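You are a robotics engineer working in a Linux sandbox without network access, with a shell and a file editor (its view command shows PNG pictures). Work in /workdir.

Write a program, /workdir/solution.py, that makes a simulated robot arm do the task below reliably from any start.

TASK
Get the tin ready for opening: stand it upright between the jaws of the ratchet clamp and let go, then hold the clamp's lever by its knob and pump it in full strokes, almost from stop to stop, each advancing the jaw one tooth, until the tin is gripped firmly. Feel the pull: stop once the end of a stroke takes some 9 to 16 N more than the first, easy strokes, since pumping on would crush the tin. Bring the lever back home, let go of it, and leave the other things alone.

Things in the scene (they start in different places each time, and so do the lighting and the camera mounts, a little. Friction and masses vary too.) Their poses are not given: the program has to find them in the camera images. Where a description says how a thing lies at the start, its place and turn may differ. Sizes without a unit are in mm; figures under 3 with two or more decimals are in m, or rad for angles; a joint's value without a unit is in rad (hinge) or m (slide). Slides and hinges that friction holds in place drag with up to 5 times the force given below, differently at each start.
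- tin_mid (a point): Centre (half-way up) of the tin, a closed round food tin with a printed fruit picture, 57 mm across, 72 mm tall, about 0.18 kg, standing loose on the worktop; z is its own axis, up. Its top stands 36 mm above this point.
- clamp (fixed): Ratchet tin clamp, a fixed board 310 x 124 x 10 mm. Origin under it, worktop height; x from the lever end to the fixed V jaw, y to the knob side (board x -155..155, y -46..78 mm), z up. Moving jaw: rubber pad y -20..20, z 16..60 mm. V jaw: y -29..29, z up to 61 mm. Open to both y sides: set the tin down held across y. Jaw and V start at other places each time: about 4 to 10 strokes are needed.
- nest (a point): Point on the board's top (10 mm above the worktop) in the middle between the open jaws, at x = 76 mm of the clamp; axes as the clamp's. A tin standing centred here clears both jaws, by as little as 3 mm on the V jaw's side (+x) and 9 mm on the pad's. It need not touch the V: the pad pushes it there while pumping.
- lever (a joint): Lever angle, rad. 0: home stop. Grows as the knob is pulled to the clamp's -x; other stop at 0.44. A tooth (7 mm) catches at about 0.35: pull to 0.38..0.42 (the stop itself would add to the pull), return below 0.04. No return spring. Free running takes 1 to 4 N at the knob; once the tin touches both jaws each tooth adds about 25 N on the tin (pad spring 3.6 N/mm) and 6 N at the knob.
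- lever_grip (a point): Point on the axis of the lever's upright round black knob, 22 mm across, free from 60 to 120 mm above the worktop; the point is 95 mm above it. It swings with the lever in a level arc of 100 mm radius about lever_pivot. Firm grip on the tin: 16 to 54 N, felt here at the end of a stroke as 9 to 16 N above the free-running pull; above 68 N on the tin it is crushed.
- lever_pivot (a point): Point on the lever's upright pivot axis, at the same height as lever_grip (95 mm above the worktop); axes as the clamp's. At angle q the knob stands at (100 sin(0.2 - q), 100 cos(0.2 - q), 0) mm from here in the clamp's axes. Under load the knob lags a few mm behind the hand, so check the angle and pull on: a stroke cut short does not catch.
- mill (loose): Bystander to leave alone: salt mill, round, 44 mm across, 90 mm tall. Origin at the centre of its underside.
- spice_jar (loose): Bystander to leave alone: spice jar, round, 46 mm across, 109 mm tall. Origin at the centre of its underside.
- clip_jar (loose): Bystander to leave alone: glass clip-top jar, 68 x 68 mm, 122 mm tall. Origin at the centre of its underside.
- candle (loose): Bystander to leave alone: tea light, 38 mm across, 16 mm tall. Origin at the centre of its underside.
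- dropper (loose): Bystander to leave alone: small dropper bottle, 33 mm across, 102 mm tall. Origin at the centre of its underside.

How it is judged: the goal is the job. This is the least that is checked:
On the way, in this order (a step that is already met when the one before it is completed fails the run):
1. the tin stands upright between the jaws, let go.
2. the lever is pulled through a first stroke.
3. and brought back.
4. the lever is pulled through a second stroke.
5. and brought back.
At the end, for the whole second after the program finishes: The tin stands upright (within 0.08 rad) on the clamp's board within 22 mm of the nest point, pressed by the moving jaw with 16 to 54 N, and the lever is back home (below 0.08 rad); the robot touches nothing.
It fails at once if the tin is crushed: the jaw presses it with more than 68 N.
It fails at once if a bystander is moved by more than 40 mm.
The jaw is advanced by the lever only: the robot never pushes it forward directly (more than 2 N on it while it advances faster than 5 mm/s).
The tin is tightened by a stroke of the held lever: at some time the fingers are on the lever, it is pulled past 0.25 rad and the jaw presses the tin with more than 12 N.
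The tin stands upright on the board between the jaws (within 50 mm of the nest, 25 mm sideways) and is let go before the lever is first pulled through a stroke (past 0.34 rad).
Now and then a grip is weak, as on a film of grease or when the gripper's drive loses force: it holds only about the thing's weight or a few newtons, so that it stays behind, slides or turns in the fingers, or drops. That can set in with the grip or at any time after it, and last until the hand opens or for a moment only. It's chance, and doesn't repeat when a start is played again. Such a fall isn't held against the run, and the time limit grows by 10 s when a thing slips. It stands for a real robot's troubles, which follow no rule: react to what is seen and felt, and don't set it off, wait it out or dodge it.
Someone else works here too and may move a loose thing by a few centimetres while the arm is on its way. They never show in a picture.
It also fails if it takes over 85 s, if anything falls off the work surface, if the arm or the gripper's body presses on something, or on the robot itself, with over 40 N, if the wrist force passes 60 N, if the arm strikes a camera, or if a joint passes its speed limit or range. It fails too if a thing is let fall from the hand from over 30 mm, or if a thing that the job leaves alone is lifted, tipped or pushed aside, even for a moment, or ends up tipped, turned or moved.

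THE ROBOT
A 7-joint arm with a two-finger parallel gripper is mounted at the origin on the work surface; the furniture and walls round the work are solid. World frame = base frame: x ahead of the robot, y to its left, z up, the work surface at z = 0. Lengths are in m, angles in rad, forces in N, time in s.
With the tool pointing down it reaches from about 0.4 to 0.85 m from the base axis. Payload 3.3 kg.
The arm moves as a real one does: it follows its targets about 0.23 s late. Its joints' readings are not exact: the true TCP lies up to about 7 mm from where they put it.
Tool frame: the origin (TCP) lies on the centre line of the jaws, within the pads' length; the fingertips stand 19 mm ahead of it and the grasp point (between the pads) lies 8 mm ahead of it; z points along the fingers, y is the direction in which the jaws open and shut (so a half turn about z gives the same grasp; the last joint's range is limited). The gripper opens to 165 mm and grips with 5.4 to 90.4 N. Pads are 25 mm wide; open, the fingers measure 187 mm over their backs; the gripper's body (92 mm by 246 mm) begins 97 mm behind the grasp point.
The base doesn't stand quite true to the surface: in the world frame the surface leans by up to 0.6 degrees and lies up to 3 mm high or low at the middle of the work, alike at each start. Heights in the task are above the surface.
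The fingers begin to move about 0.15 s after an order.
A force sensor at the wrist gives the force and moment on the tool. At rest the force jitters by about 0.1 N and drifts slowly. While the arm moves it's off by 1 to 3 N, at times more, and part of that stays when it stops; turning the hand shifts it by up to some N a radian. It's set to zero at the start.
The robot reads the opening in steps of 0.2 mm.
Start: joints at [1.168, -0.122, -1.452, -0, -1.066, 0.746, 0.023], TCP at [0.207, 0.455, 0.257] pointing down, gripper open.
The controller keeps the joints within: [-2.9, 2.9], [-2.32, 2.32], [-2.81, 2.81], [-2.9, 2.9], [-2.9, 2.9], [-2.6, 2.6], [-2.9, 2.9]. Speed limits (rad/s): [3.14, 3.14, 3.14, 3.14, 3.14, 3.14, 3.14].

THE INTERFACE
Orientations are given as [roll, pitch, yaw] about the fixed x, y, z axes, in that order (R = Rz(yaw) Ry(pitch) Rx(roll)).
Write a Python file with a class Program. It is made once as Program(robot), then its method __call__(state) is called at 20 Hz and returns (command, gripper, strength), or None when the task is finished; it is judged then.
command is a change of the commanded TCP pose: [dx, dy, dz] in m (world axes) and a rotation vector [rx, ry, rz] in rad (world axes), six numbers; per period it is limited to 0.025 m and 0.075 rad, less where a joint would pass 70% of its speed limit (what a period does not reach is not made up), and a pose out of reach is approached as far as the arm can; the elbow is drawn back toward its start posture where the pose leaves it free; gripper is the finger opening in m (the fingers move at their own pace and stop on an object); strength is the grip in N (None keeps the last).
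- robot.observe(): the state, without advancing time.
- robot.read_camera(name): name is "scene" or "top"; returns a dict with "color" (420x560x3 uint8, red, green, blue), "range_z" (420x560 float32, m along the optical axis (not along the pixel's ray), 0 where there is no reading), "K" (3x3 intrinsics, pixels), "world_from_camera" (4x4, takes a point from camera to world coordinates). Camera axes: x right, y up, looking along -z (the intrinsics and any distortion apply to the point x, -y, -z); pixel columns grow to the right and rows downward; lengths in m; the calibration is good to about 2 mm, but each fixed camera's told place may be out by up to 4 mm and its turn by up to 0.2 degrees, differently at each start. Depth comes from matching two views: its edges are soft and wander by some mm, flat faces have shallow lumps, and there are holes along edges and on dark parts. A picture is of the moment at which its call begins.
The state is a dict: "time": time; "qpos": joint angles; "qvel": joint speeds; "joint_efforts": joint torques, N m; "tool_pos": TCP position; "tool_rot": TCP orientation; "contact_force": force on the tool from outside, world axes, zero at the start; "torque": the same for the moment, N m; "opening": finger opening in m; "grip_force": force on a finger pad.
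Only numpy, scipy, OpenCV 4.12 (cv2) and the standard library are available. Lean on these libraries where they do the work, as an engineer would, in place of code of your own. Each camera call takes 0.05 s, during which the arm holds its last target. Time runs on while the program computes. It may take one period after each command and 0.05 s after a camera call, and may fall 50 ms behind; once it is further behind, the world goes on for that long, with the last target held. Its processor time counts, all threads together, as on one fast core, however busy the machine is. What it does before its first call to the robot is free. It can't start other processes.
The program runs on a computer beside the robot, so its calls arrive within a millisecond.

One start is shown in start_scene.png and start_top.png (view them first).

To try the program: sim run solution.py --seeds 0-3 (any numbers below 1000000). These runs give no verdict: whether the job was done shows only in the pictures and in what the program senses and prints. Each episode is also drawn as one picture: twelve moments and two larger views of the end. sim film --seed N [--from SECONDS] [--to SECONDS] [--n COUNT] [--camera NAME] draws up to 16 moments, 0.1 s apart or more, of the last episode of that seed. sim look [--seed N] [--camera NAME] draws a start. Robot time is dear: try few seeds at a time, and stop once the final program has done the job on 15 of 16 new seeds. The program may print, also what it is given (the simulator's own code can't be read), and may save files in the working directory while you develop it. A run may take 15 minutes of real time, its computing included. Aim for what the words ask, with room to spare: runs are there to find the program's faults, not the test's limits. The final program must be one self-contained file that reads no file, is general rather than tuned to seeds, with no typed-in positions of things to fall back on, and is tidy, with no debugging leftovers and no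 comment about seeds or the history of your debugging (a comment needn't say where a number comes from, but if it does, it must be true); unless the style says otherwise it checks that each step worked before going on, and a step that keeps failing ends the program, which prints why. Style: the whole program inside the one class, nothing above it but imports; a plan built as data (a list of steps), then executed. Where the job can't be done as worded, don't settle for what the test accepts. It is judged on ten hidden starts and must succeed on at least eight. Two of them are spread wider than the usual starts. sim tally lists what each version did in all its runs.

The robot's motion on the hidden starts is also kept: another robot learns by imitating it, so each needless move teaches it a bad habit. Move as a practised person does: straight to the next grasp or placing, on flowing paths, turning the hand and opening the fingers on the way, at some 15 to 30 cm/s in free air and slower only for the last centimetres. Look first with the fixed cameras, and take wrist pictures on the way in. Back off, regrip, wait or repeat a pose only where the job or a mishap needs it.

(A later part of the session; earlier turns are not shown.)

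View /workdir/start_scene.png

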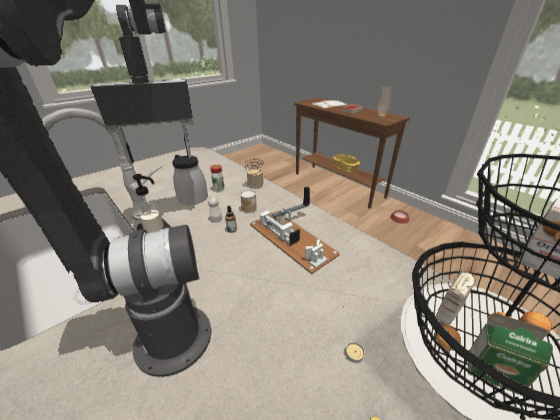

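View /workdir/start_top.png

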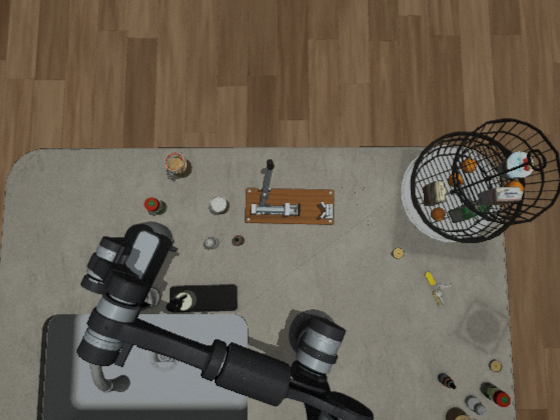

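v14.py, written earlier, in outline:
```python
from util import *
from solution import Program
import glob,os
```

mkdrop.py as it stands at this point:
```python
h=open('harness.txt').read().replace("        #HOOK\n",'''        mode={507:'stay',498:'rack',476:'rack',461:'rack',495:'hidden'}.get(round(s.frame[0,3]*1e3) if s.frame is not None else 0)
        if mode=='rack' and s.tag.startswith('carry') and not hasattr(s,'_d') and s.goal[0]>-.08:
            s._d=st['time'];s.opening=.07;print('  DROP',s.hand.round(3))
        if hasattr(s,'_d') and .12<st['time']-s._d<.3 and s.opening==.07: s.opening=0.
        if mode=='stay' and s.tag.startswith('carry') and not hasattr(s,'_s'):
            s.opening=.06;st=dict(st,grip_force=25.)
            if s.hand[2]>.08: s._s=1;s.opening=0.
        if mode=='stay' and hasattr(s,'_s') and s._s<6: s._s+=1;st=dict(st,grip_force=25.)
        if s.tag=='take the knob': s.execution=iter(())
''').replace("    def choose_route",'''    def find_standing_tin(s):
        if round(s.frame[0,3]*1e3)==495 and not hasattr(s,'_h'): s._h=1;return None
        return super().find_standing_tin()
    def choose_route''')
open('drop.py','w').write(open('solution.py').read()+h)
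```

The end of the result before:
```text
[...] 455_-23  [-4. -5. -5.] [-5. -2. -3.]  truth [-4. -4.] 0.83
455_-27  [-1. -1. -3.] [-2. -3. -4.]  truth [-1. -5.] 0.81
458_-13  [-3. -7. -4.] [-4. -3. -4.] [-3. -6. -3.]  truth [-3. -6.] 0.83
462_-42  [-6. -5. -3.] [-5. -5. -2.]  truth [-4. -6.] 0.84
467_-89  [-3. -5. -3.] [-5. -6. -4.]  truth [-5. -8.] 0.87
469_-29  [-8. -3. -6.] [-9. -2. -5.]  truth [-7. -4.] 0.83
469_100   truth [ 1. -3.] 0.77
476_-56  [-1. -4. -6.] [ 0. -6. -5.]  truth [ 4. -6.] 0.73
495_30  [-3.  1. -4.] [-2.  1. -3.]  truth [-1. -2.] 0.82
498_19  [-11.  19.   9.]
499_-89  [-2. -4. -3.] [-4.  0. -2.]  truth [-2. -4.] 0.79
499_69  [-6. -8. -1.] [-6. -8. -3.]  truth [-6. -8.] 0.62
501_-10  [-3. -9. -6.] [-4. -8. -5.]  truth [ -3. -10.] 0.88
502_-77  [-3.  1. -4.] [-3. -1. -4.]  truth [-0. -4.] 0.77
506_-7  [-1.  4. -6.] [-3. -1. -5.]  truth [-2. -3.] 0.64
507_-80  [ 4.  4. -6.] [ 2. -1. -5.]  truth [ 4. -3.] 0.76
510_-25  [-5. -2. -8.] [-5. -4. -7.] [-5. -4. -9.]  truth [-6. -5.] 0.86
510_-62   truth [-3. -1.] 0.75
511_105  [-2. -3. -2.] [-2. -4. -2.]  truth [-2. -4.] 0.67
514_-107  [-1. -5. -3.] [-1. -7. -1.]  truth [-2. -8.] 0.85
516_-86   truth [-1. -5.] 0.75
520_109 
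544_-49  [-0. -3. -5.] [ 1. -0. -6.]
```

```bash
cd /workdir; python3 mkdrop.py; sed -i "s/mode={507:'stay',498:'rack'/mode={414:'rack',516:'rack',498:'rack'/; s/        if s.tag=='take the knob': s.execution=iter(())//" drop.py; sim run drop.py --seeds 3,4,10 | grep -v -E "^ *>|drawn|Stroke.* [+-]0\.|printed"
```

```bash
cd /workdir; sim run solution.py --seeds 2000-2015 > final.txt; grep -v -E "drawn|Stroke.* [+-]0\.|printed" final.txt
```

```text
seed 3: ran (49.95 s, 0.25 s of it while the program computed)
  peaks (forces smoothed over 0.04 s; joint_speed as a share of its limit): {'wrist_N': 10.45, 'joint_speed': 0.45}; upsets: ['tin was moved 25 mm at 0.6 s']
        lever 0.092
        grasp [-0.387 -0.048  0.05  -0.471  0.   ] 0.09 clear 0.025
        track 0.93 0.024607331298782655 [-0.427 -0.129  0.238]
        grasp [-0.408 -0.061  0.05  -0.314  0.   ] 0.09 clear 0.026
        grip 2.63 True 0.056544
        route bend 0.03 0.061 seat [0.072 0.    0.06  0.    0.   ]
      DROP [-0.147 -0.003  0.152]
        see 4.78 [-12.  -11.7  -1.4] 0.19
    'carry it to the clamp' failed at 4.9 s: the tin slipped out of the fingers. Back to 'find the tin'.
        track 5.33 None [0.026 0.    0.162]
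        fallen (array([-0.10369537, -0.08748764,  0.0285    ]), array([ 7.66044443e-01, -6.42787610e-01, -1.66533454e-16])) -0.15080188
        grasp [-0.093 -0.096  0.028 -0.698  0.785] 0.09 clear 0.032
        grip 13.9 True 0.057474
        route bend -0.0 0.061 seat [ 0.072  0.     0.06   0.    -0.785]
        see 16.55 [-9.4 -5.   8.6] 0.4
        see 16.75 [1.2 3.3 5.8] 0.53
        see 16.95 [7.8 5.7 3.3] 0.49
        see 17.15 [4.8 0.2 4.3] 0.61
        see 17.35 [ 1.8 -4.   2.8] 0.66
        see 17.55 [ 0.1 -2.8  3.2] 0.77
        see 17.75 [ 0.9 -2.4  3. ] 0.74
        see 17.95 [ 1.9 -2.8  4.6] 0.85
        see 22.1 [ 6.3 -3.3  0. ] 0.72
        grip 24.6 True 0.021204
    Stroke 8: +5.2 N at 0.400 rad.
    Stroke 9: +11.1 N at 0.398 rad.
        lever 0.006
    Done: the tin is held firmly after 9 strokes and the lever is home.
    /workdir/logs/498_19 pivot [-0.0917  0.0498  0.0954] [ 0.     -0.0026  0.    ]
seed 4: ran (42.61 s, 0.26 s of it while the program computed)
  peaks (forces smoothed over 0.04 s; joint_speed as a share of its limit): {'wrist_N': 11.24, 'joint_speed': 0.47}
        lever 0.111
        grasp [-0.501 -0.01   0.05  -0.157  0.   ] 0.09 clear 0.024
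        grip 2.8 True 0.056916
        route bend 0.03 0.122 seat [0.072 0.    0.06  0.    0.   ]
      DROP [-0.144  0.024  0.213]
        see 5.5 [-12.3  -9.7  23.2] -0.3
    'carry it to the clamp' failed at 5.6 s: the tin slipped out of the fingers. Back to 'find the tin'.
        fallen (array([-0.00343835,  0.00056053,  0.0857345 ]), array([-8.66025404e-01,  1.06057524e-16,  5.00000000e-01])) 0.0054032207
        grasp [-0.016  0.001  0.093  0.    -0.785] 0.09 clear 0.043
        grip 14.71 True 0.056916
        route bend 0.0 0.061 seat [ 0.072  0.     0.06  -3.142  0.262]
        see 14.76 [ 10.6 -12.4  15.2] 0.56
        see 14.96 [ 9.2 -9.9 15.3] 0.62
        see 15.16 [11.4 -8.1 12.6] 0.47
        see 15.36 [ 7.5 -9.5 17.2] 0.48
        see 15.56 [ 5.  -8.2 18.2] 0.46
        see 15.76 [ 9.  -8.9 15.1] 0.54
        see 15.96 [ 8.4 -8.8 17.5] 0.59
        see 16.16 [  7.2 -10.2  17.9] 0.53
        see 16.36 [  3.6 -13.1  15.8] 0.6
        see 16.56 [  2.4 -13.4  15.4] 0.66
        see 16.76 [ -0.9 -15.   15.1] 0.71
        see 16.96 [ -2.4 -13.5  15.1] 0.74
        see 17.16 [  0.8 -11.5  16.4] 0.71
        see 17.36 [  1.8 -10.4  15.3] 0.61
        see 17.56 [ -0.1 -10.6  17. ] 0.45
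        see 17.76 [  0.4 -10.6  15.7] 0.29
        see 17.96 [-1.9 -8.5 15.2] 0.4
        see 18.16 [-0.1 -6.  15.7] 0.61
        see 18.36 [ 1.  -6.5 16.1] 0.65
        see 18.56 [ 0.6 -5.4 15.8] 0.72
        see 22.61 [ 3.7  0.9 -0. ] 0.81
        grip 24.66 True 0.021204
    Stroke 5: +4.5 N at 0.403 rad.
    Stroke 6: +10.2 N at 0.397 rad.
        lever 0.0
    Done: the tin is held firmly after 6 strokes and the lever is home.
    /workdir/logs/414_-95 pivot [-0.0886  0.0566  0.0952] [ 0.   -0.01  0.  ]
seed 10: ran (49.77 s, 0.27 s of it while the program computed)
  peaks (forces smoothed over 0.04 s; joint_speed as a share of its limit): {'wrist_N': 10.04, 'joint_speed': 0.47}
        lever 0.058
        grasp [-0.417 -0.116  0.05  -0.157  0.   ] 0.09 clear 0.05
        grip 3.02 True 0.056916
        route bend 0.0 0.061 seat [0.072 0.    0.06  0.    0.   ]
      DROP [-0.135 -0.047  0.152]
        see 5.17 [-19.7 -13.7 -21.9] 0.09
    'carry it to the clamp' failed at 5.3 s: the tin slipped out of the fingers. Back to 'find the tin'.
        track 5.88 None [ 0.045 -0.005  0.162]
        fallen (array([-0.06295877, -0.13826386,  0.0285    ]), array([3.42020143e-01, 9.39692621e-01, 2.22044605e-16])) -0.06444055
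        grasp [-0.058 -0.125  0.029  1.222  0.785] 0.09 clear 0.017
        grip 15.37 True 0.057102
        route bend 0.0 0.061 seat [ 0.072  0.     0.06   0.    -0.785]
        see 17.92 [-7.7 -7.  16.3] 0.28
        see 18.12 [-2.2 -7.7 13. ] 0.38
        see 18.32 [-7.2 -7.6 13.7] 0.43
        see 18.52 [-5.9 -5.5  9.9] 0.56
        see 18.72 [2.1 0.6 5.6] 0.56
        see 18.92 [-0.3 -1.9  6.8] 0.68
        see 19.12 [-1.7 -1.   7.6] 0.81
        see 19.32 [-1.1 -0.8  7.3] 0.86
        see 19.52 [-0.8 -0.4  6.5] 0.83
        see 23.87 [ 6.  -1.4 -0. ] 0.68
        grip 26.32 True 0.021204
    Stroke 6: +2.5 N at 0.399 rad.
    Stroke 7: +8.1 N at 0.398 rad.
    Stroke 8: +14.5 N at 0.396 rad.
        lever 0.048
    Done: the tin is held firmly after 8 strokes and the lever is home.
    /workdir/logs/516_-86 pivot [-0.089   0.0486  0.0955] [ 0.     -0.0019  0.    ]
3 run
```

```text
seed 2000: ran (28.57 s, 0.07 s of it while the program computed)
  peaks (forces smoothed over 0.04 s; joint_speed as a share of its limit): {'wrist_N': 9.11, 'joint_speed': 0.47}; upsets: ['tin was moved 18 mm at 1.2 s']
    Stroke 5: +2.9 N at 0.399 rad.
    Stroke 6: +9.4 N at 0.398 rad.
    Done: the tin is held firmly after 6 strokes and the lever is home.
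seed 2001: ran (30.67 s, 0.07 s of it while the program computed)
  peaks (forces smoothed over 0.04 s; joint_speed as a share of its limit): {'wrist_N': 12.38, 'joint_speed': 0.51}
    Stroke 6: +4.1 N at 0.397 rad.
    Stroke 7: +9.9 N at 0.398 rad.
    Done: the tin is held firmly after 7 strokes and the lever is home.
seed 2002: ran (28.58 s, 0.08 s of it while the program computed)
  peaks (forces smoothed over 0.04 s; joint_speed as a share of its limit): {'wrist_N': 12.46, 'joint_speed': 0.42}
    Stroke 5: +2.4 N at 0.396 rad.
    Stroke 6: +8.9 N at 0.397 rad.
    Done: the tin is held firmly after 6 strokes and the lever is home.
seed 2003: ran (28.53 s, 0.08 s of it while the program computed)
  peaks (forces smoothed over 0.04 s; joint_speed as a share of its limit): {'wrist_N': 12.66, 'joint_speed': 0.46}
    Stroke 4: +1.2 N at 0.399 rad.
    Stroke 5: +7.6 N at 0.399 rad.
    Stroke 6: +13.5 N at 0.397 rad.
    Done: the tin is held firmly after 6 strokes and the lever is home.
seed 2004: ran (35.72 s, 0.07 s of it while the program computed)
  peaks (forces smoothed over 0.04 s; joint_speed as a share of its limit): {'wrist_N': 11.99, 'joint_speed': 0.46}; upsets: ['tin was moved 35 mm at 1.4 s']
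    'carry it to the clamp' failed at 4.8 s: the grip went weak. Back to 'find the tin'.
    Stroke 6: +1.2 N at 0.396 rad.
    Stroke 7: +7.6 N at 0.398 rad.
    Stroke 8: +13.7 N at 0.396 rad.
    Done: the tin is held firmly after 8 strokes and the lever is home.
seed 2005: ran (35.4 s, 0.1 s of it while the program computed)
  peaks (forces smoothed over 0.04 s; joint_speed as a share of its limit): {'wrist_N': 10.5, 'joint_speed': 0.47}; upsets: ['tin was moved 27 mm at 1.4 s']
    'pick up the tin' failed at 1.5 s: the tin has been moved. Back to 'find the tin'.
    Stroke 8: +5.8 N at 0.397 rad.
    Stroke 9: +12.0 N at 0.396 rad.
    Done: the tin is held firmly after 9 strokes and the lever is home.
seed 2006: ran (31.82 s, 0.07 s of it while the program computed)
  peaks (forces smoothed over 0.04 s; joint_speed as a share of its limit): {'wrist_N': 8.23, 'joint_speed': 0.45}; upsets: ['tin was moved 24 mm at 1.1 s']
    Stroke 6: +3.3 N at 0.399 rad.
    Stroke 7: +9.3 N at 0.398 rad.
    Done: the tin is held firmly after 7 strokes and the lever is home.
seed 2007: ran (33.82 s, 0.07 s of it while the program computed)
  peaks (forces smoothed over 0.04 s; joint_speed as a share of its limit): {'wrist_N': 9.06, 'joint_speed': 0.47}; upsets: ['tin was moved 34 mm at 0.8 s']
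    Stroke 7: +6.2 N at 0.397 rad.
    Stroke 8: +12.8 N at 0.396 rad.
    Done: the tin is held firmly after 8 strokes and the lever is home.
seed 2008: ran (34.23 s, 0.07 s of it while the program computed)
  peaks (forces smoothed over 0.04 s; joint_speed as a share of its limit): {'wrist_N': 11.4, 'joint_speed': 0.46}
    Stroke 6: +1.3 N at 0.397 rad.
    Stroke 7: +7.8 N at 0.398 rad.
    Stroke 8: +13.7 N at 0.397 rad.
    Done: the tin is held firmly after 8 strokes and the lever is home.
seed 2009: ran (35.78 s, 0.08 s of it while the program computed)
  peaks (forces smoothed over 0.04 s; joint_speed as a share of its limit): {'wrist_N': 8.56, 'joint_speed': 0.46}; upsets: ['tin was moved 31 mm at 1.2 s']
    Stroke 7: +2.2 N at 0.397 rad.
    Stroke 8: +8.1 N at 0.398 rad.
    Stroke 9: +14.5 N at 0.397 rad.
    Done: the tin is held firmly after 9 strokes and the lever is home.
seed 2010: ran (25.07 s, 0.07 s of it while the program computed)
  peaks (forces smoothed over 0.04 s; joint_speed as a share of its limit): {'wrist_N': 9.78, 'joint_speed': 0.46}
    Stroke 4: +4.5 N at 0.396 rad.
    Stroke 5: +10.9 N at 0.396 rad.
    Done: the tin is held firmly after 5 strokes and the lever is home.
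seed 2011: ran (28.19 s, 0.09 s of it while the program computed)
  peaks (forces smoothed over 0.04 s; joint_speed as a share of its limit): {'wrist_N': 10.02, 'joint_speed': 0.47}; upsets: ['tin was moved 30 mm at 1.8 s']
    'pick up the tin' failed at 1.9 s: the tin has been moved. Back to 'find the tin'.
    Stroke 5: +4.2 N at 0.397 rad.
    Stroke 6: +10.3 N at 0.397 rad.
    Done: the tin is held firmly after 6 strokes and the lever is home.
seed 2012: ran (27.17 s, 0.07 s of it while the program computed)
  peaks (forces smoothed over 0.04 s; joint_speed as a share of its limit): {'wrist_N': 11.18, 'joint_speed': 0.48}
    'carry it to the clamp' failed at 4.5 s: the grip went weak. Back to 'find the tin'.
    Stroke 3: +1.7 N at 0.396 rad.
    Stroke 4: +7.7 N at 0.397 rad.
    Stroke 5: +13.7 N at 0.397 rad.
    Done: the tin is held firmly after 5 strokes and the lever is home.
seed 2013: ran (26.62 s, 0.07 s of it while the program computed)
  peaks (forces smoothed over 0.04 s; joint_speed as a share of its limit): {'wrist_N': 10.06, 'joint_speed': 0.46}; upsets: ['tin was moved 24 mm at 1.2 s']
    Stroke 4: +5.4 N at 0.397 rad.
    Stroke 5: +11.7 N at 0.396 rad.
    Done: the tin is held firmly after 5 strokes and the lever is home.
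seed 2014: ran (27.38 s, 0.08 s of it while the program computed)
  peaks (forces smoothed over 0.04 s; joint_speed as a share of its limit): {'wrist_N': 12.4, 'joint_speed': 0.45}; upsets: ['tin was moved 28 mm at 1.6 s']
    'carry it to the clamp' failed at 4.7 s: the grip went weak. Back to 'find the tin'.
    Stroke 4: +3.5 N at 0.399 rad.
    Stroke 5: +9.5 N at 0.397 rad.
    Done: the tin is held firmly after 5 strokes and the lever is home.
seed 2015: ran (35.9 s, 0.1 s of it while the program computed)
  peaks (forces smoothed over 0.04 s; joint_speed as a share of its limit): {'wrist_N': 10.91, 'joint_speed': 0.51}; upsets: ['tin was moved 31 mm at 1.7 s']
    Stroke 8: +2.2 N at 0.397 rad.
    Stroke 9: +8.5 N at 0.397 rad.
    Done: the tin is held firmly after 9 strokes and the lever is home.
16 run
```

```bash
cd /workdir; cat > v20.py <<'E'
import cv2,numpy as np,re
fs=re.findall(r'picture: (\S+)',open('final.txt').read());t=[]
for f in fs:
    im=cv2.imread(f);a=cv2.resize(im[68:158,70:220],(300,180),interpolation=cv2.INTER_CUBIC);b=im[675+136:675+316,740:1040]
    c=np.hstack([a,b]);cv2.putText(c,f[-8:-4],(4,14),0,.5,(0,255,255));t.append(c)
t+=[t[0]*0]*2
cv2.imwrite('t.png',np.vstack([np.hstack(t[i:i+3]) for i in range(0,18,3)]));print(fs[4])
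E
python3 v20.py; sim film --seed 2014 --from 0.8 --to 13 --n 16; sim tally | tail -25
```

View /workdir/t.png

```text
/workdir/pics/film_80_2004.png
picture: /workdir/pics/part_1_2014.png
versions 1-1: 12 runs
version 2, dev.py: 2 runs, on seeds 5-6; peak wrist force 23 N, highest fall 0 mm, largest shift of a thing to be left alone 0 mm
version 3, dev.py: 3 runs, on seeds 4-6; peak wrist force 21 N, highest fall 0 mm, largest shift of a thing to be left alone 0 mm
version 4, dev.py: 4 runs, on seeds 0-3; peak wrist force 26 N, highest fall 0 mm, largest shift of a thing to be left alone 0 mm
version 5, dev.py: 4 runs, on seeds 0,2,7-8; peak wrist force 12 N, highest fall 0 mm, largest shift of a thing to be left alone 0 mm
version 6, drop.py: 4 runs, on seeds 4,9-11; peak wrist force 9 N, highest fall 110 mm, largest shift of a thing to be left alone 167 mm
version 7, drop.py: 5 runs, on seeds 0-3,5; peak wrist force 52 N, highest fall 924 mm, largest shift of a thing to be left alone 2 mm
version 8, drop.py: 3 runs, on seeds 0,2-3; peak wrist force 15 N, highest fall 37 mm, largest shift of a thing to be left alone 0 mm
version 9, dev.py: 8 runs, on seeds 100-107; peak wrist force 14 N, highest fall 0 mm, largest shift of a thing to be left alone 0 mm
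version 10, dev.py: 12 runs, on seeds 102,108-118; peak wrist force 16 N, highest fall 0 mm, largest shift of a thing to be left alone 8 mm
version 11, drop.py: 4 runs, on seeds 0,3,5,11; peak wrist force 12 N, highest fall 82 mm, largest shift of a thing to be left alone 0 mm
version 12, drop.py: 3 runs, on seeds 3-4,10; peak wrist force 11 N, highest fall 82 mm, largest shift of a thing to be left alone 0 mm
version 13, solution.py as it stands: 16 runs, on seeds 2000-2015; peak wrist force 13 N, highest fall 0 mm, largest shift of a thing to be left alone 0 mm
```

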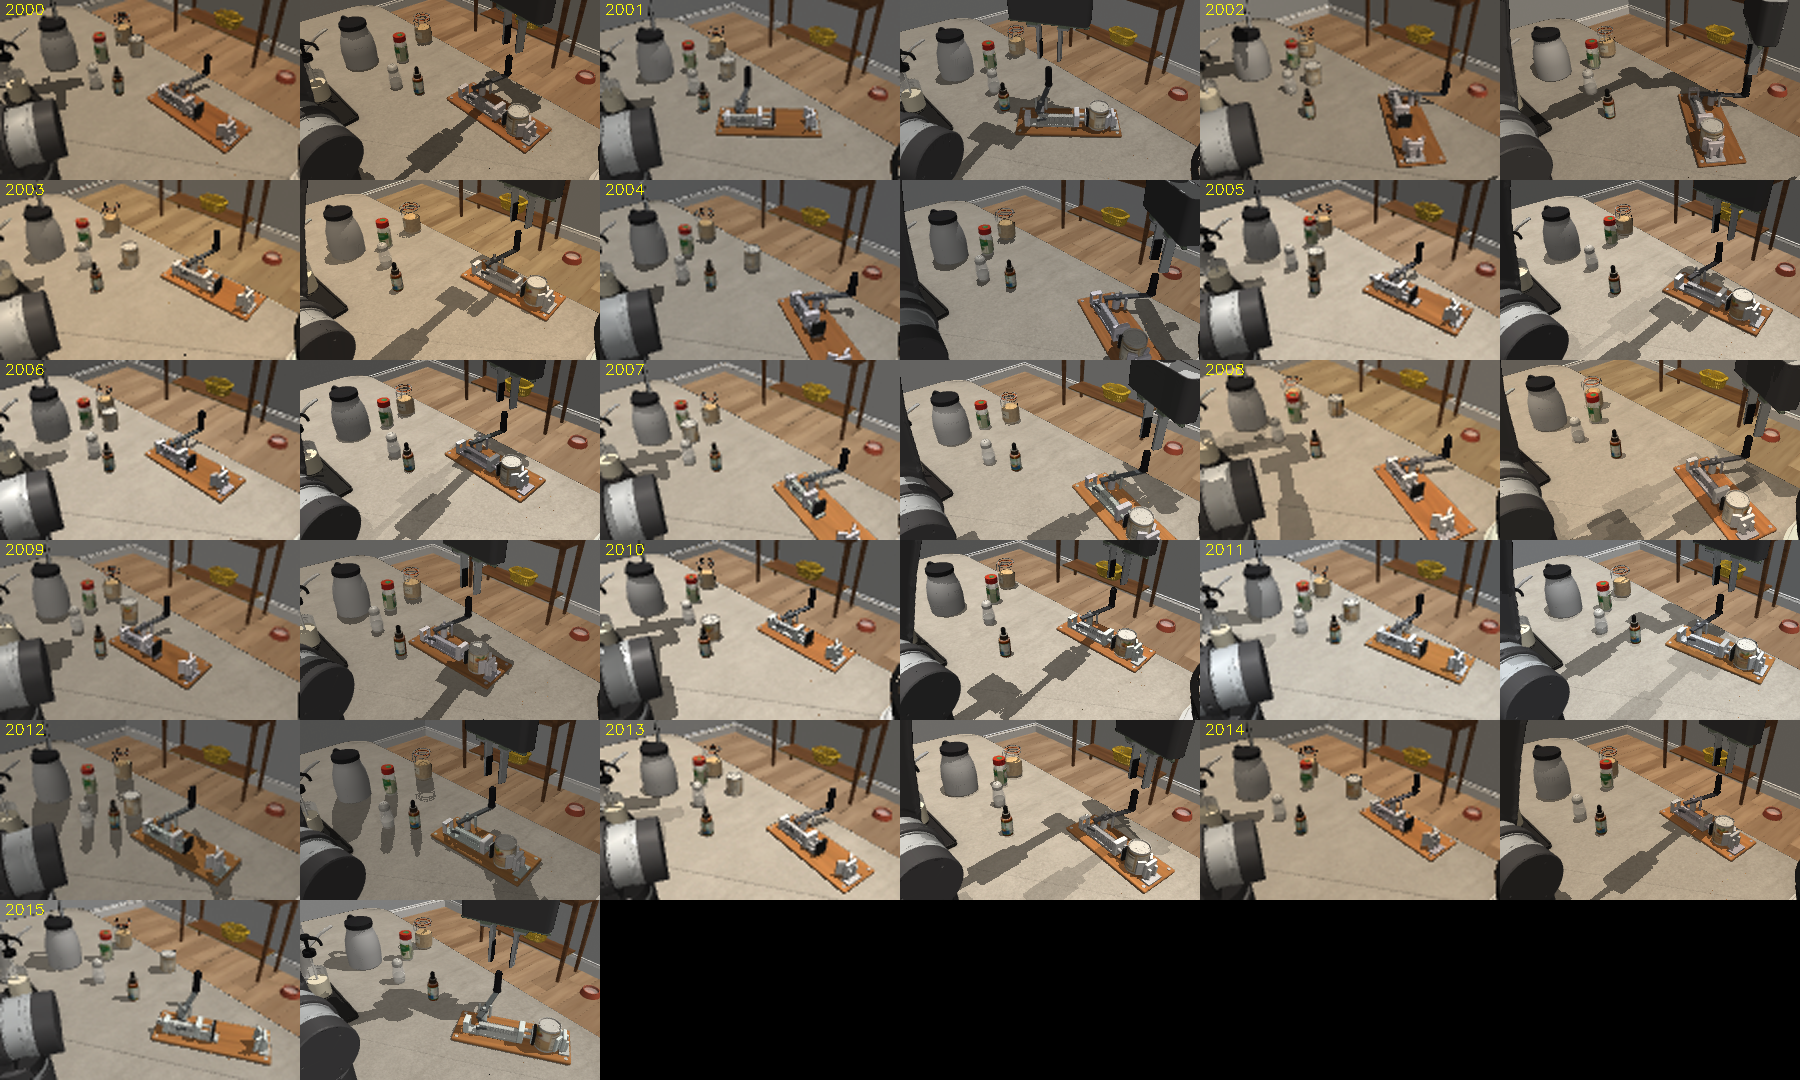

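```bash
cd /workdir; cat > v21.py <<'E'
from v14 import *
F=dict(zip([102,108,109,110,111,112,113,114,115,116,117,118],'430_-12 514_-107 442_-10 499_69 427_28 506_-7 469_-29 458_-13 499_-89 462_-42 450_-17 501_-10'.split()));t=[]
for s,f in F.items():
    D,P=views(f);a,b=[x[4]['color'][140:250,150:300,::-1] for x in(P[1],P[-1])]
    c=np.hstack([up(a,2),up(cv2.absdiff(a,b)*np.uint8(2),2)]);cv2.putText(c,str(s),(4,14),0,.5,(0,255,255));t.append(c)
cv2.imwrite('t.png',np.vstack([np.hstack(t[i:i+3]) for i in range(0,12,3)]))
E
python3 v21.py
```

View /workdir/t.png

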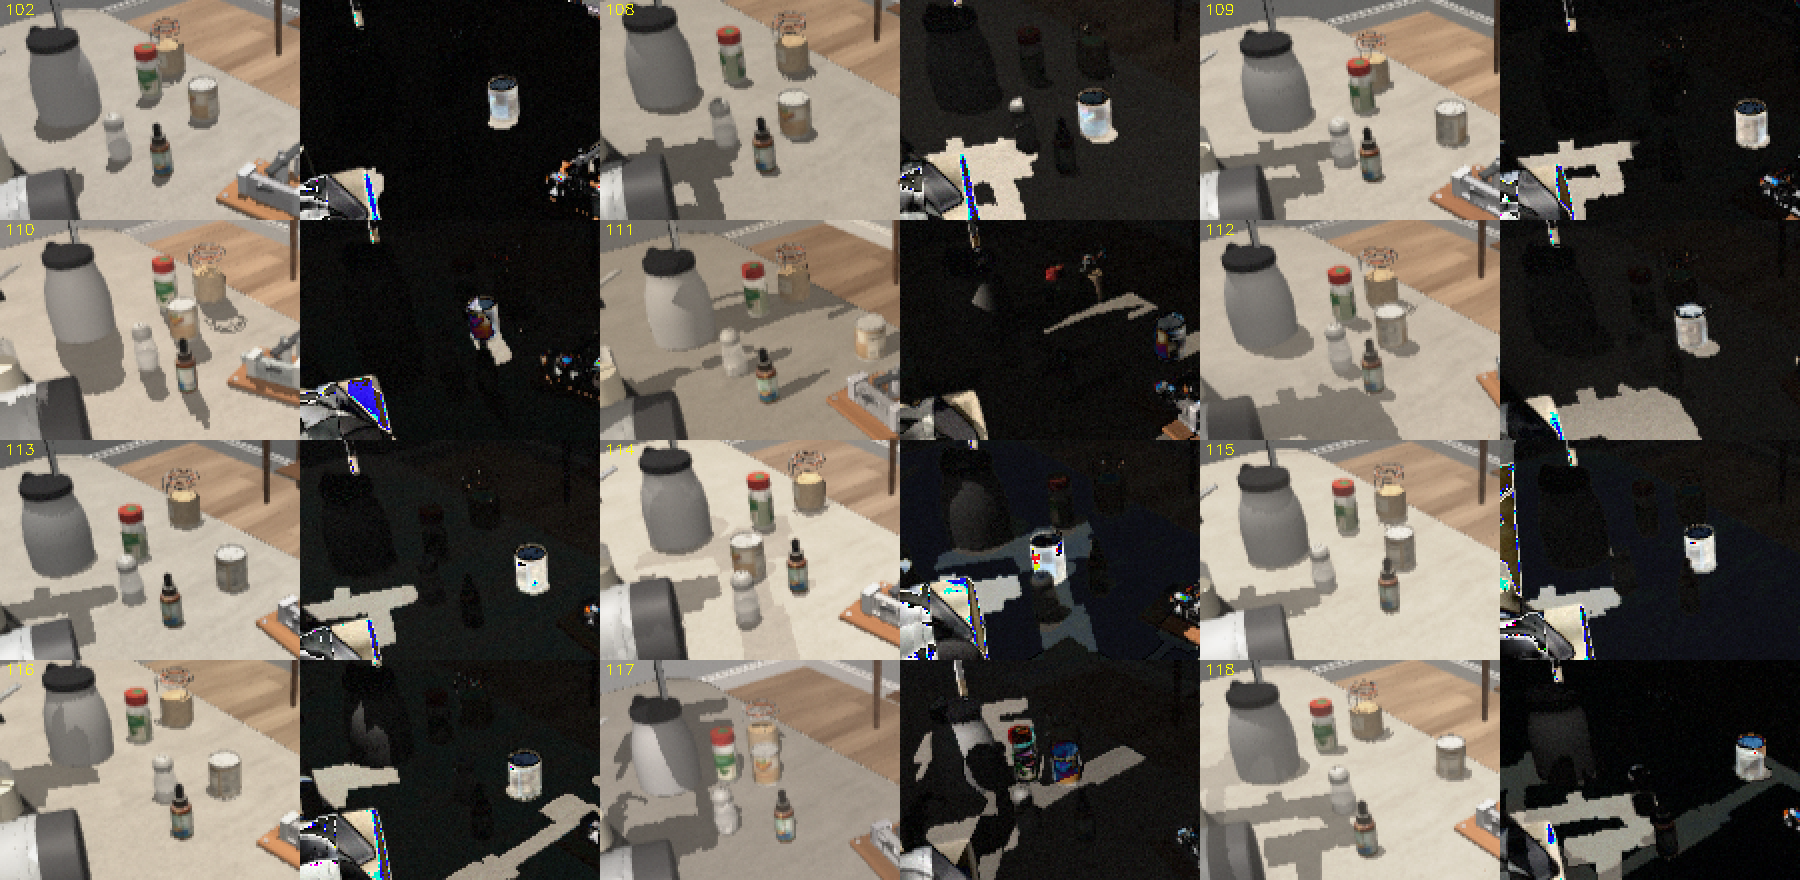

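```bash
cd /workdir; cat > v22.py <<'E'
from v14 import *
from scipy.spatial.transform import Rotation as R
D,P=views('450_-17');W=D['frame'];p.tin=np.array([-.426,-.083,.036]);pts=p.solid_points([P[0][4],P[1][4]],.02,.2);pts=pts[np.linalg.norm(pts[:,:2]-p.tin[:2],axis=1)>.043]
j=pts[(pts[:,2]>.095)&(np.linalg.norm(pts[:,:2]-p.tin[:2],axis=1)<.12)];print(j.mean(0),j.std(0))
for l in D['log'][::2]:
    if 1.1<l['time']<5.4:
      y=(R.from_matrix(W[:3,:3]).inv()*R.from_euler('xyz',l['tool_rot'])).as_euler('xyz')[2]
      print(f"{l['time']:.2f}",l['goal'][:4].round(3),l['hand'].round(3),round(y,2),l['force'].round(1),round(l['opening']*1e3),round(p.clearance(np.r_[l['hand'],y,0],l['opening'],pts),3))
E
python3 v22.py
```

```text
[-0.4584464  -0.15170359  0.10474074] [0.01004969 0.00932754 0.00496518]
1.12 [-0.423 -0.127  0.225  0.227] [-0.418 -0.195  0.238] 0.09 [0.7 0.5 0.9] 90 0.082
1.23 [-0.425 -0.107  0.21   0.229] [-0.42  -0.172  0.235] 0.15 [-0.6 -0.7 -3.1] 90 0.081
1.38 [-0.429 -0.088  0.177  0.154] [-0.422 -0.134  0.226] 0.2 [1.8 0.3 0.7] 90 0.086
1.48 [-0.431 -0.083  0.151  0.089] [-0.424 -0.118  0.214] 0.21 [-0.9 -0.2  0.2] 90 0.088
1.57 [-0.433 -0.082  0.129  0.016] [-0.428 -0.1    0.195] 0.17 [-1.7 -0.3  1.8] 90 0.076
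1.73 [-0.435 -0.081  0.101 -0.096] [-0.431 -0.086  0.162] 0.1 [-2.3 -0.6 -1.1] 90 0.043
1.82 [-0.437 -0.081  0.089 -0.17 ] [-0.433 -0.082  0.142] 0.04 [-2.5  0.3  1.8] 90 0.026
1.98 [-0.44  -0.08   0.072 -0.282] [-0.435 -0.08   0.112] -0.08 [-0.1  0.3 -2.3] 90 0.009
2.08 [-0.441 -0.08   0.061 -0.356] [-0.436 -0.079  0.099] -0.14 [ 1.3 -0.5  0.5] 90 0.008
2.17 [-0.443 -0.079  0.053 -0.431] [-0.438 -0.079  0.086] -0.22 [ 1.1 -0.5  0. ] 90 0.005
2.27 [-0.445 -0.079  0.05  -0.505] [-0.44  -0.078  0.073] -0.3 [ 0.   0.6 -0.5] 90 0.005
2.38 [-0.446 -0.079  0.05  -0.58 ] [-0.441 -0.078  0.063] -0.38 [-0.2  1.7 -0. ] 90 0.004
2.48 [-0.448 -0.078  0.05  -0.654] [-0.443 -0.078  0.058] -0.46 [ 0.3  0.4 -0.9] 90 0.005
2.58 [-0.45  -0.078  0.05  -0.729] [-0.444 -0.078  0.054] -0.53 [ 1.3 -0.4  0.7] 90 0.008
2.67 [-0.451 -0.078  0.05  -0.803] [-0.445 -0.078  0.052] -0.6 [ 1.  -0.9 -0.1] 90 0.007
2.77 [-0.453 -0.077  0.05  -0.876] [-0.447 -0.078  0.051] -0.68 [ 0.9 -1.9 -1.1] 90 0.01
2.88 [-0.454 -0.077  0.05  -0.914] [-0.448 -0.078  0.051] -0.75 [ 0.4 -1.2 -1. ] 90 0.012
2.98 [-0.454 -0.077  0.05  -0.931] [-0.451 -0.078  0.051] -0.82 [ 0.1 -2.2 -0.2] 90 0.013
3.08 [-0.454 -0.077  0.05  -0.935] [-0.453 -0.077  0.051] -0.88 [-0.5 -0.7  0.8] 90 0.017
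3.17 [-0.454 -0.077  0.05  -0.935] [-0.453 -0.077  0.051] -0.91 [ 0.1 -1.5 -0.2] 90 0.02
3.27 [-0.454 -0.077  0.05  -0.935] [-0.454 -0.077  0.051] -0.92 [ 0.4 -0.8  0.2] 90 0.021
3.38 [-0.454 -0.077  0.05  -0.935] [-0.454 -0.076  0.052] -0.93 [ 1.  -1.1 -0.2] 90 0.022
3.48 [-0.454 -0.077  0.05  -0.935] [-0.455 -0.076  0.052] -0.93 [ 1.2 -1.1  0.3] 74 0.023
3.58 [-0.454 -0.077  0.05  -0.935] [-0.455 -0.076  0.052] -0.93 [ 1.4 -0.7 -0. ] 57 0.023
3.67 [-0.454 -0.077  0.055 -0.935] [-0.455 -0.076  0.052] -0.93 [ 1.4 -1.1 -0.6] 57 0.023
3.77 [-0.454 -0.077  0.067 -0.935] [-0.455 -0.076  0.053] -0.93 [ 1.2 -1.4 -2.1] 57 0.023
3.88 [-0.454 -0.077  0.087 -0.935] [-0.455 -0.076  0.055] -0.93 [ 1.  -1.5 -3.2] 57 0.023
3.98 [-0.454 -0.077  0.112 -0.935] [-0.454 -0.077  0.063] -0.93 [ 1.1 -2.  -1.3] 57 0.024
4.08 [-0.454 -0.077  0.138 -0.935] [-0.454 -0.077  0.079] -0.93 [-0.1 -1.9 -2.5] 57 0.029
4.17 [-0.454 -0.077  0.164 -0.935] [-0.455 -0.076  0.101] -0.93 [-0.5  0.3 -2. ] 57 0.031
4.28 [-0.449 -0.076  0.189 -0.919] [-0.456 -0.076  0.125] -0.93 [-0.7 -1.7 -0.5] 57 0.038
4.38 [-0.432 -0.074  0.204 -0.869] [-0.456 -0.076  0.15 ] -0.93 [ 1.2 -0.3 -1.4] 57 0.05
4.47 [-0.41  -0.07   0.207 -0.803] [-0.453 -0.075  0.175] -0.92 [-0.7 -1.9  0.4] 57 0.067
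4.58 [-0.388 -0.067  0.207 -0.738] [-0.441 -0.073  0.194] -0.88 [ 1.2 -3.1 -1.7] 57 0.082
4.67 [-0.366 -0.064  0.207 -0.672] [-0.425 -0.07   0.206] -0.83 [-0.8  0.5  2.4] 57 0.095
4.78 [-0.343 -0.061  0.207 -0.606] [-0.404 -0.067  0.211] -0.78 [-0.5 -0.2 -0.2] 57 0.105
4.88 [-0.321 -0.057  0.207 -0.541] [-0.382 -0.063  0.213] -0.71 [ 0.6 -1.8  0.1] 57 0.116
4.97 [-0.299 -0.054  0.207 -0.475] [-0.36  -0.06   0.213] -0.65 [-0.5 -3.1 -2.3] 57 0.127
5.08 [-0.277 -0.051  0.207 -0.409] [-0.338 -0.057  0.214] -0.58 [-0.3 -2.3 -2. ] 57 0.14
5.17 [-0.255 -0.048  0.207 -0.343] [-0.315 -0.054  0.214] -0.52 [0.3 0.5 0.2] 57 0.155
5.28 [-0.232 -0.044  0.207 -0.278] [-0.293 -0.051  0.214] -0.45 [-1.2  0.1 -3.5] 57 0.149
5.38 [-0.21  -0.041  0.207 -0.212] [-0.27  -0.048  0.214] -0.39 [-0.9 -0.6 -2.3] 57 0.139
```

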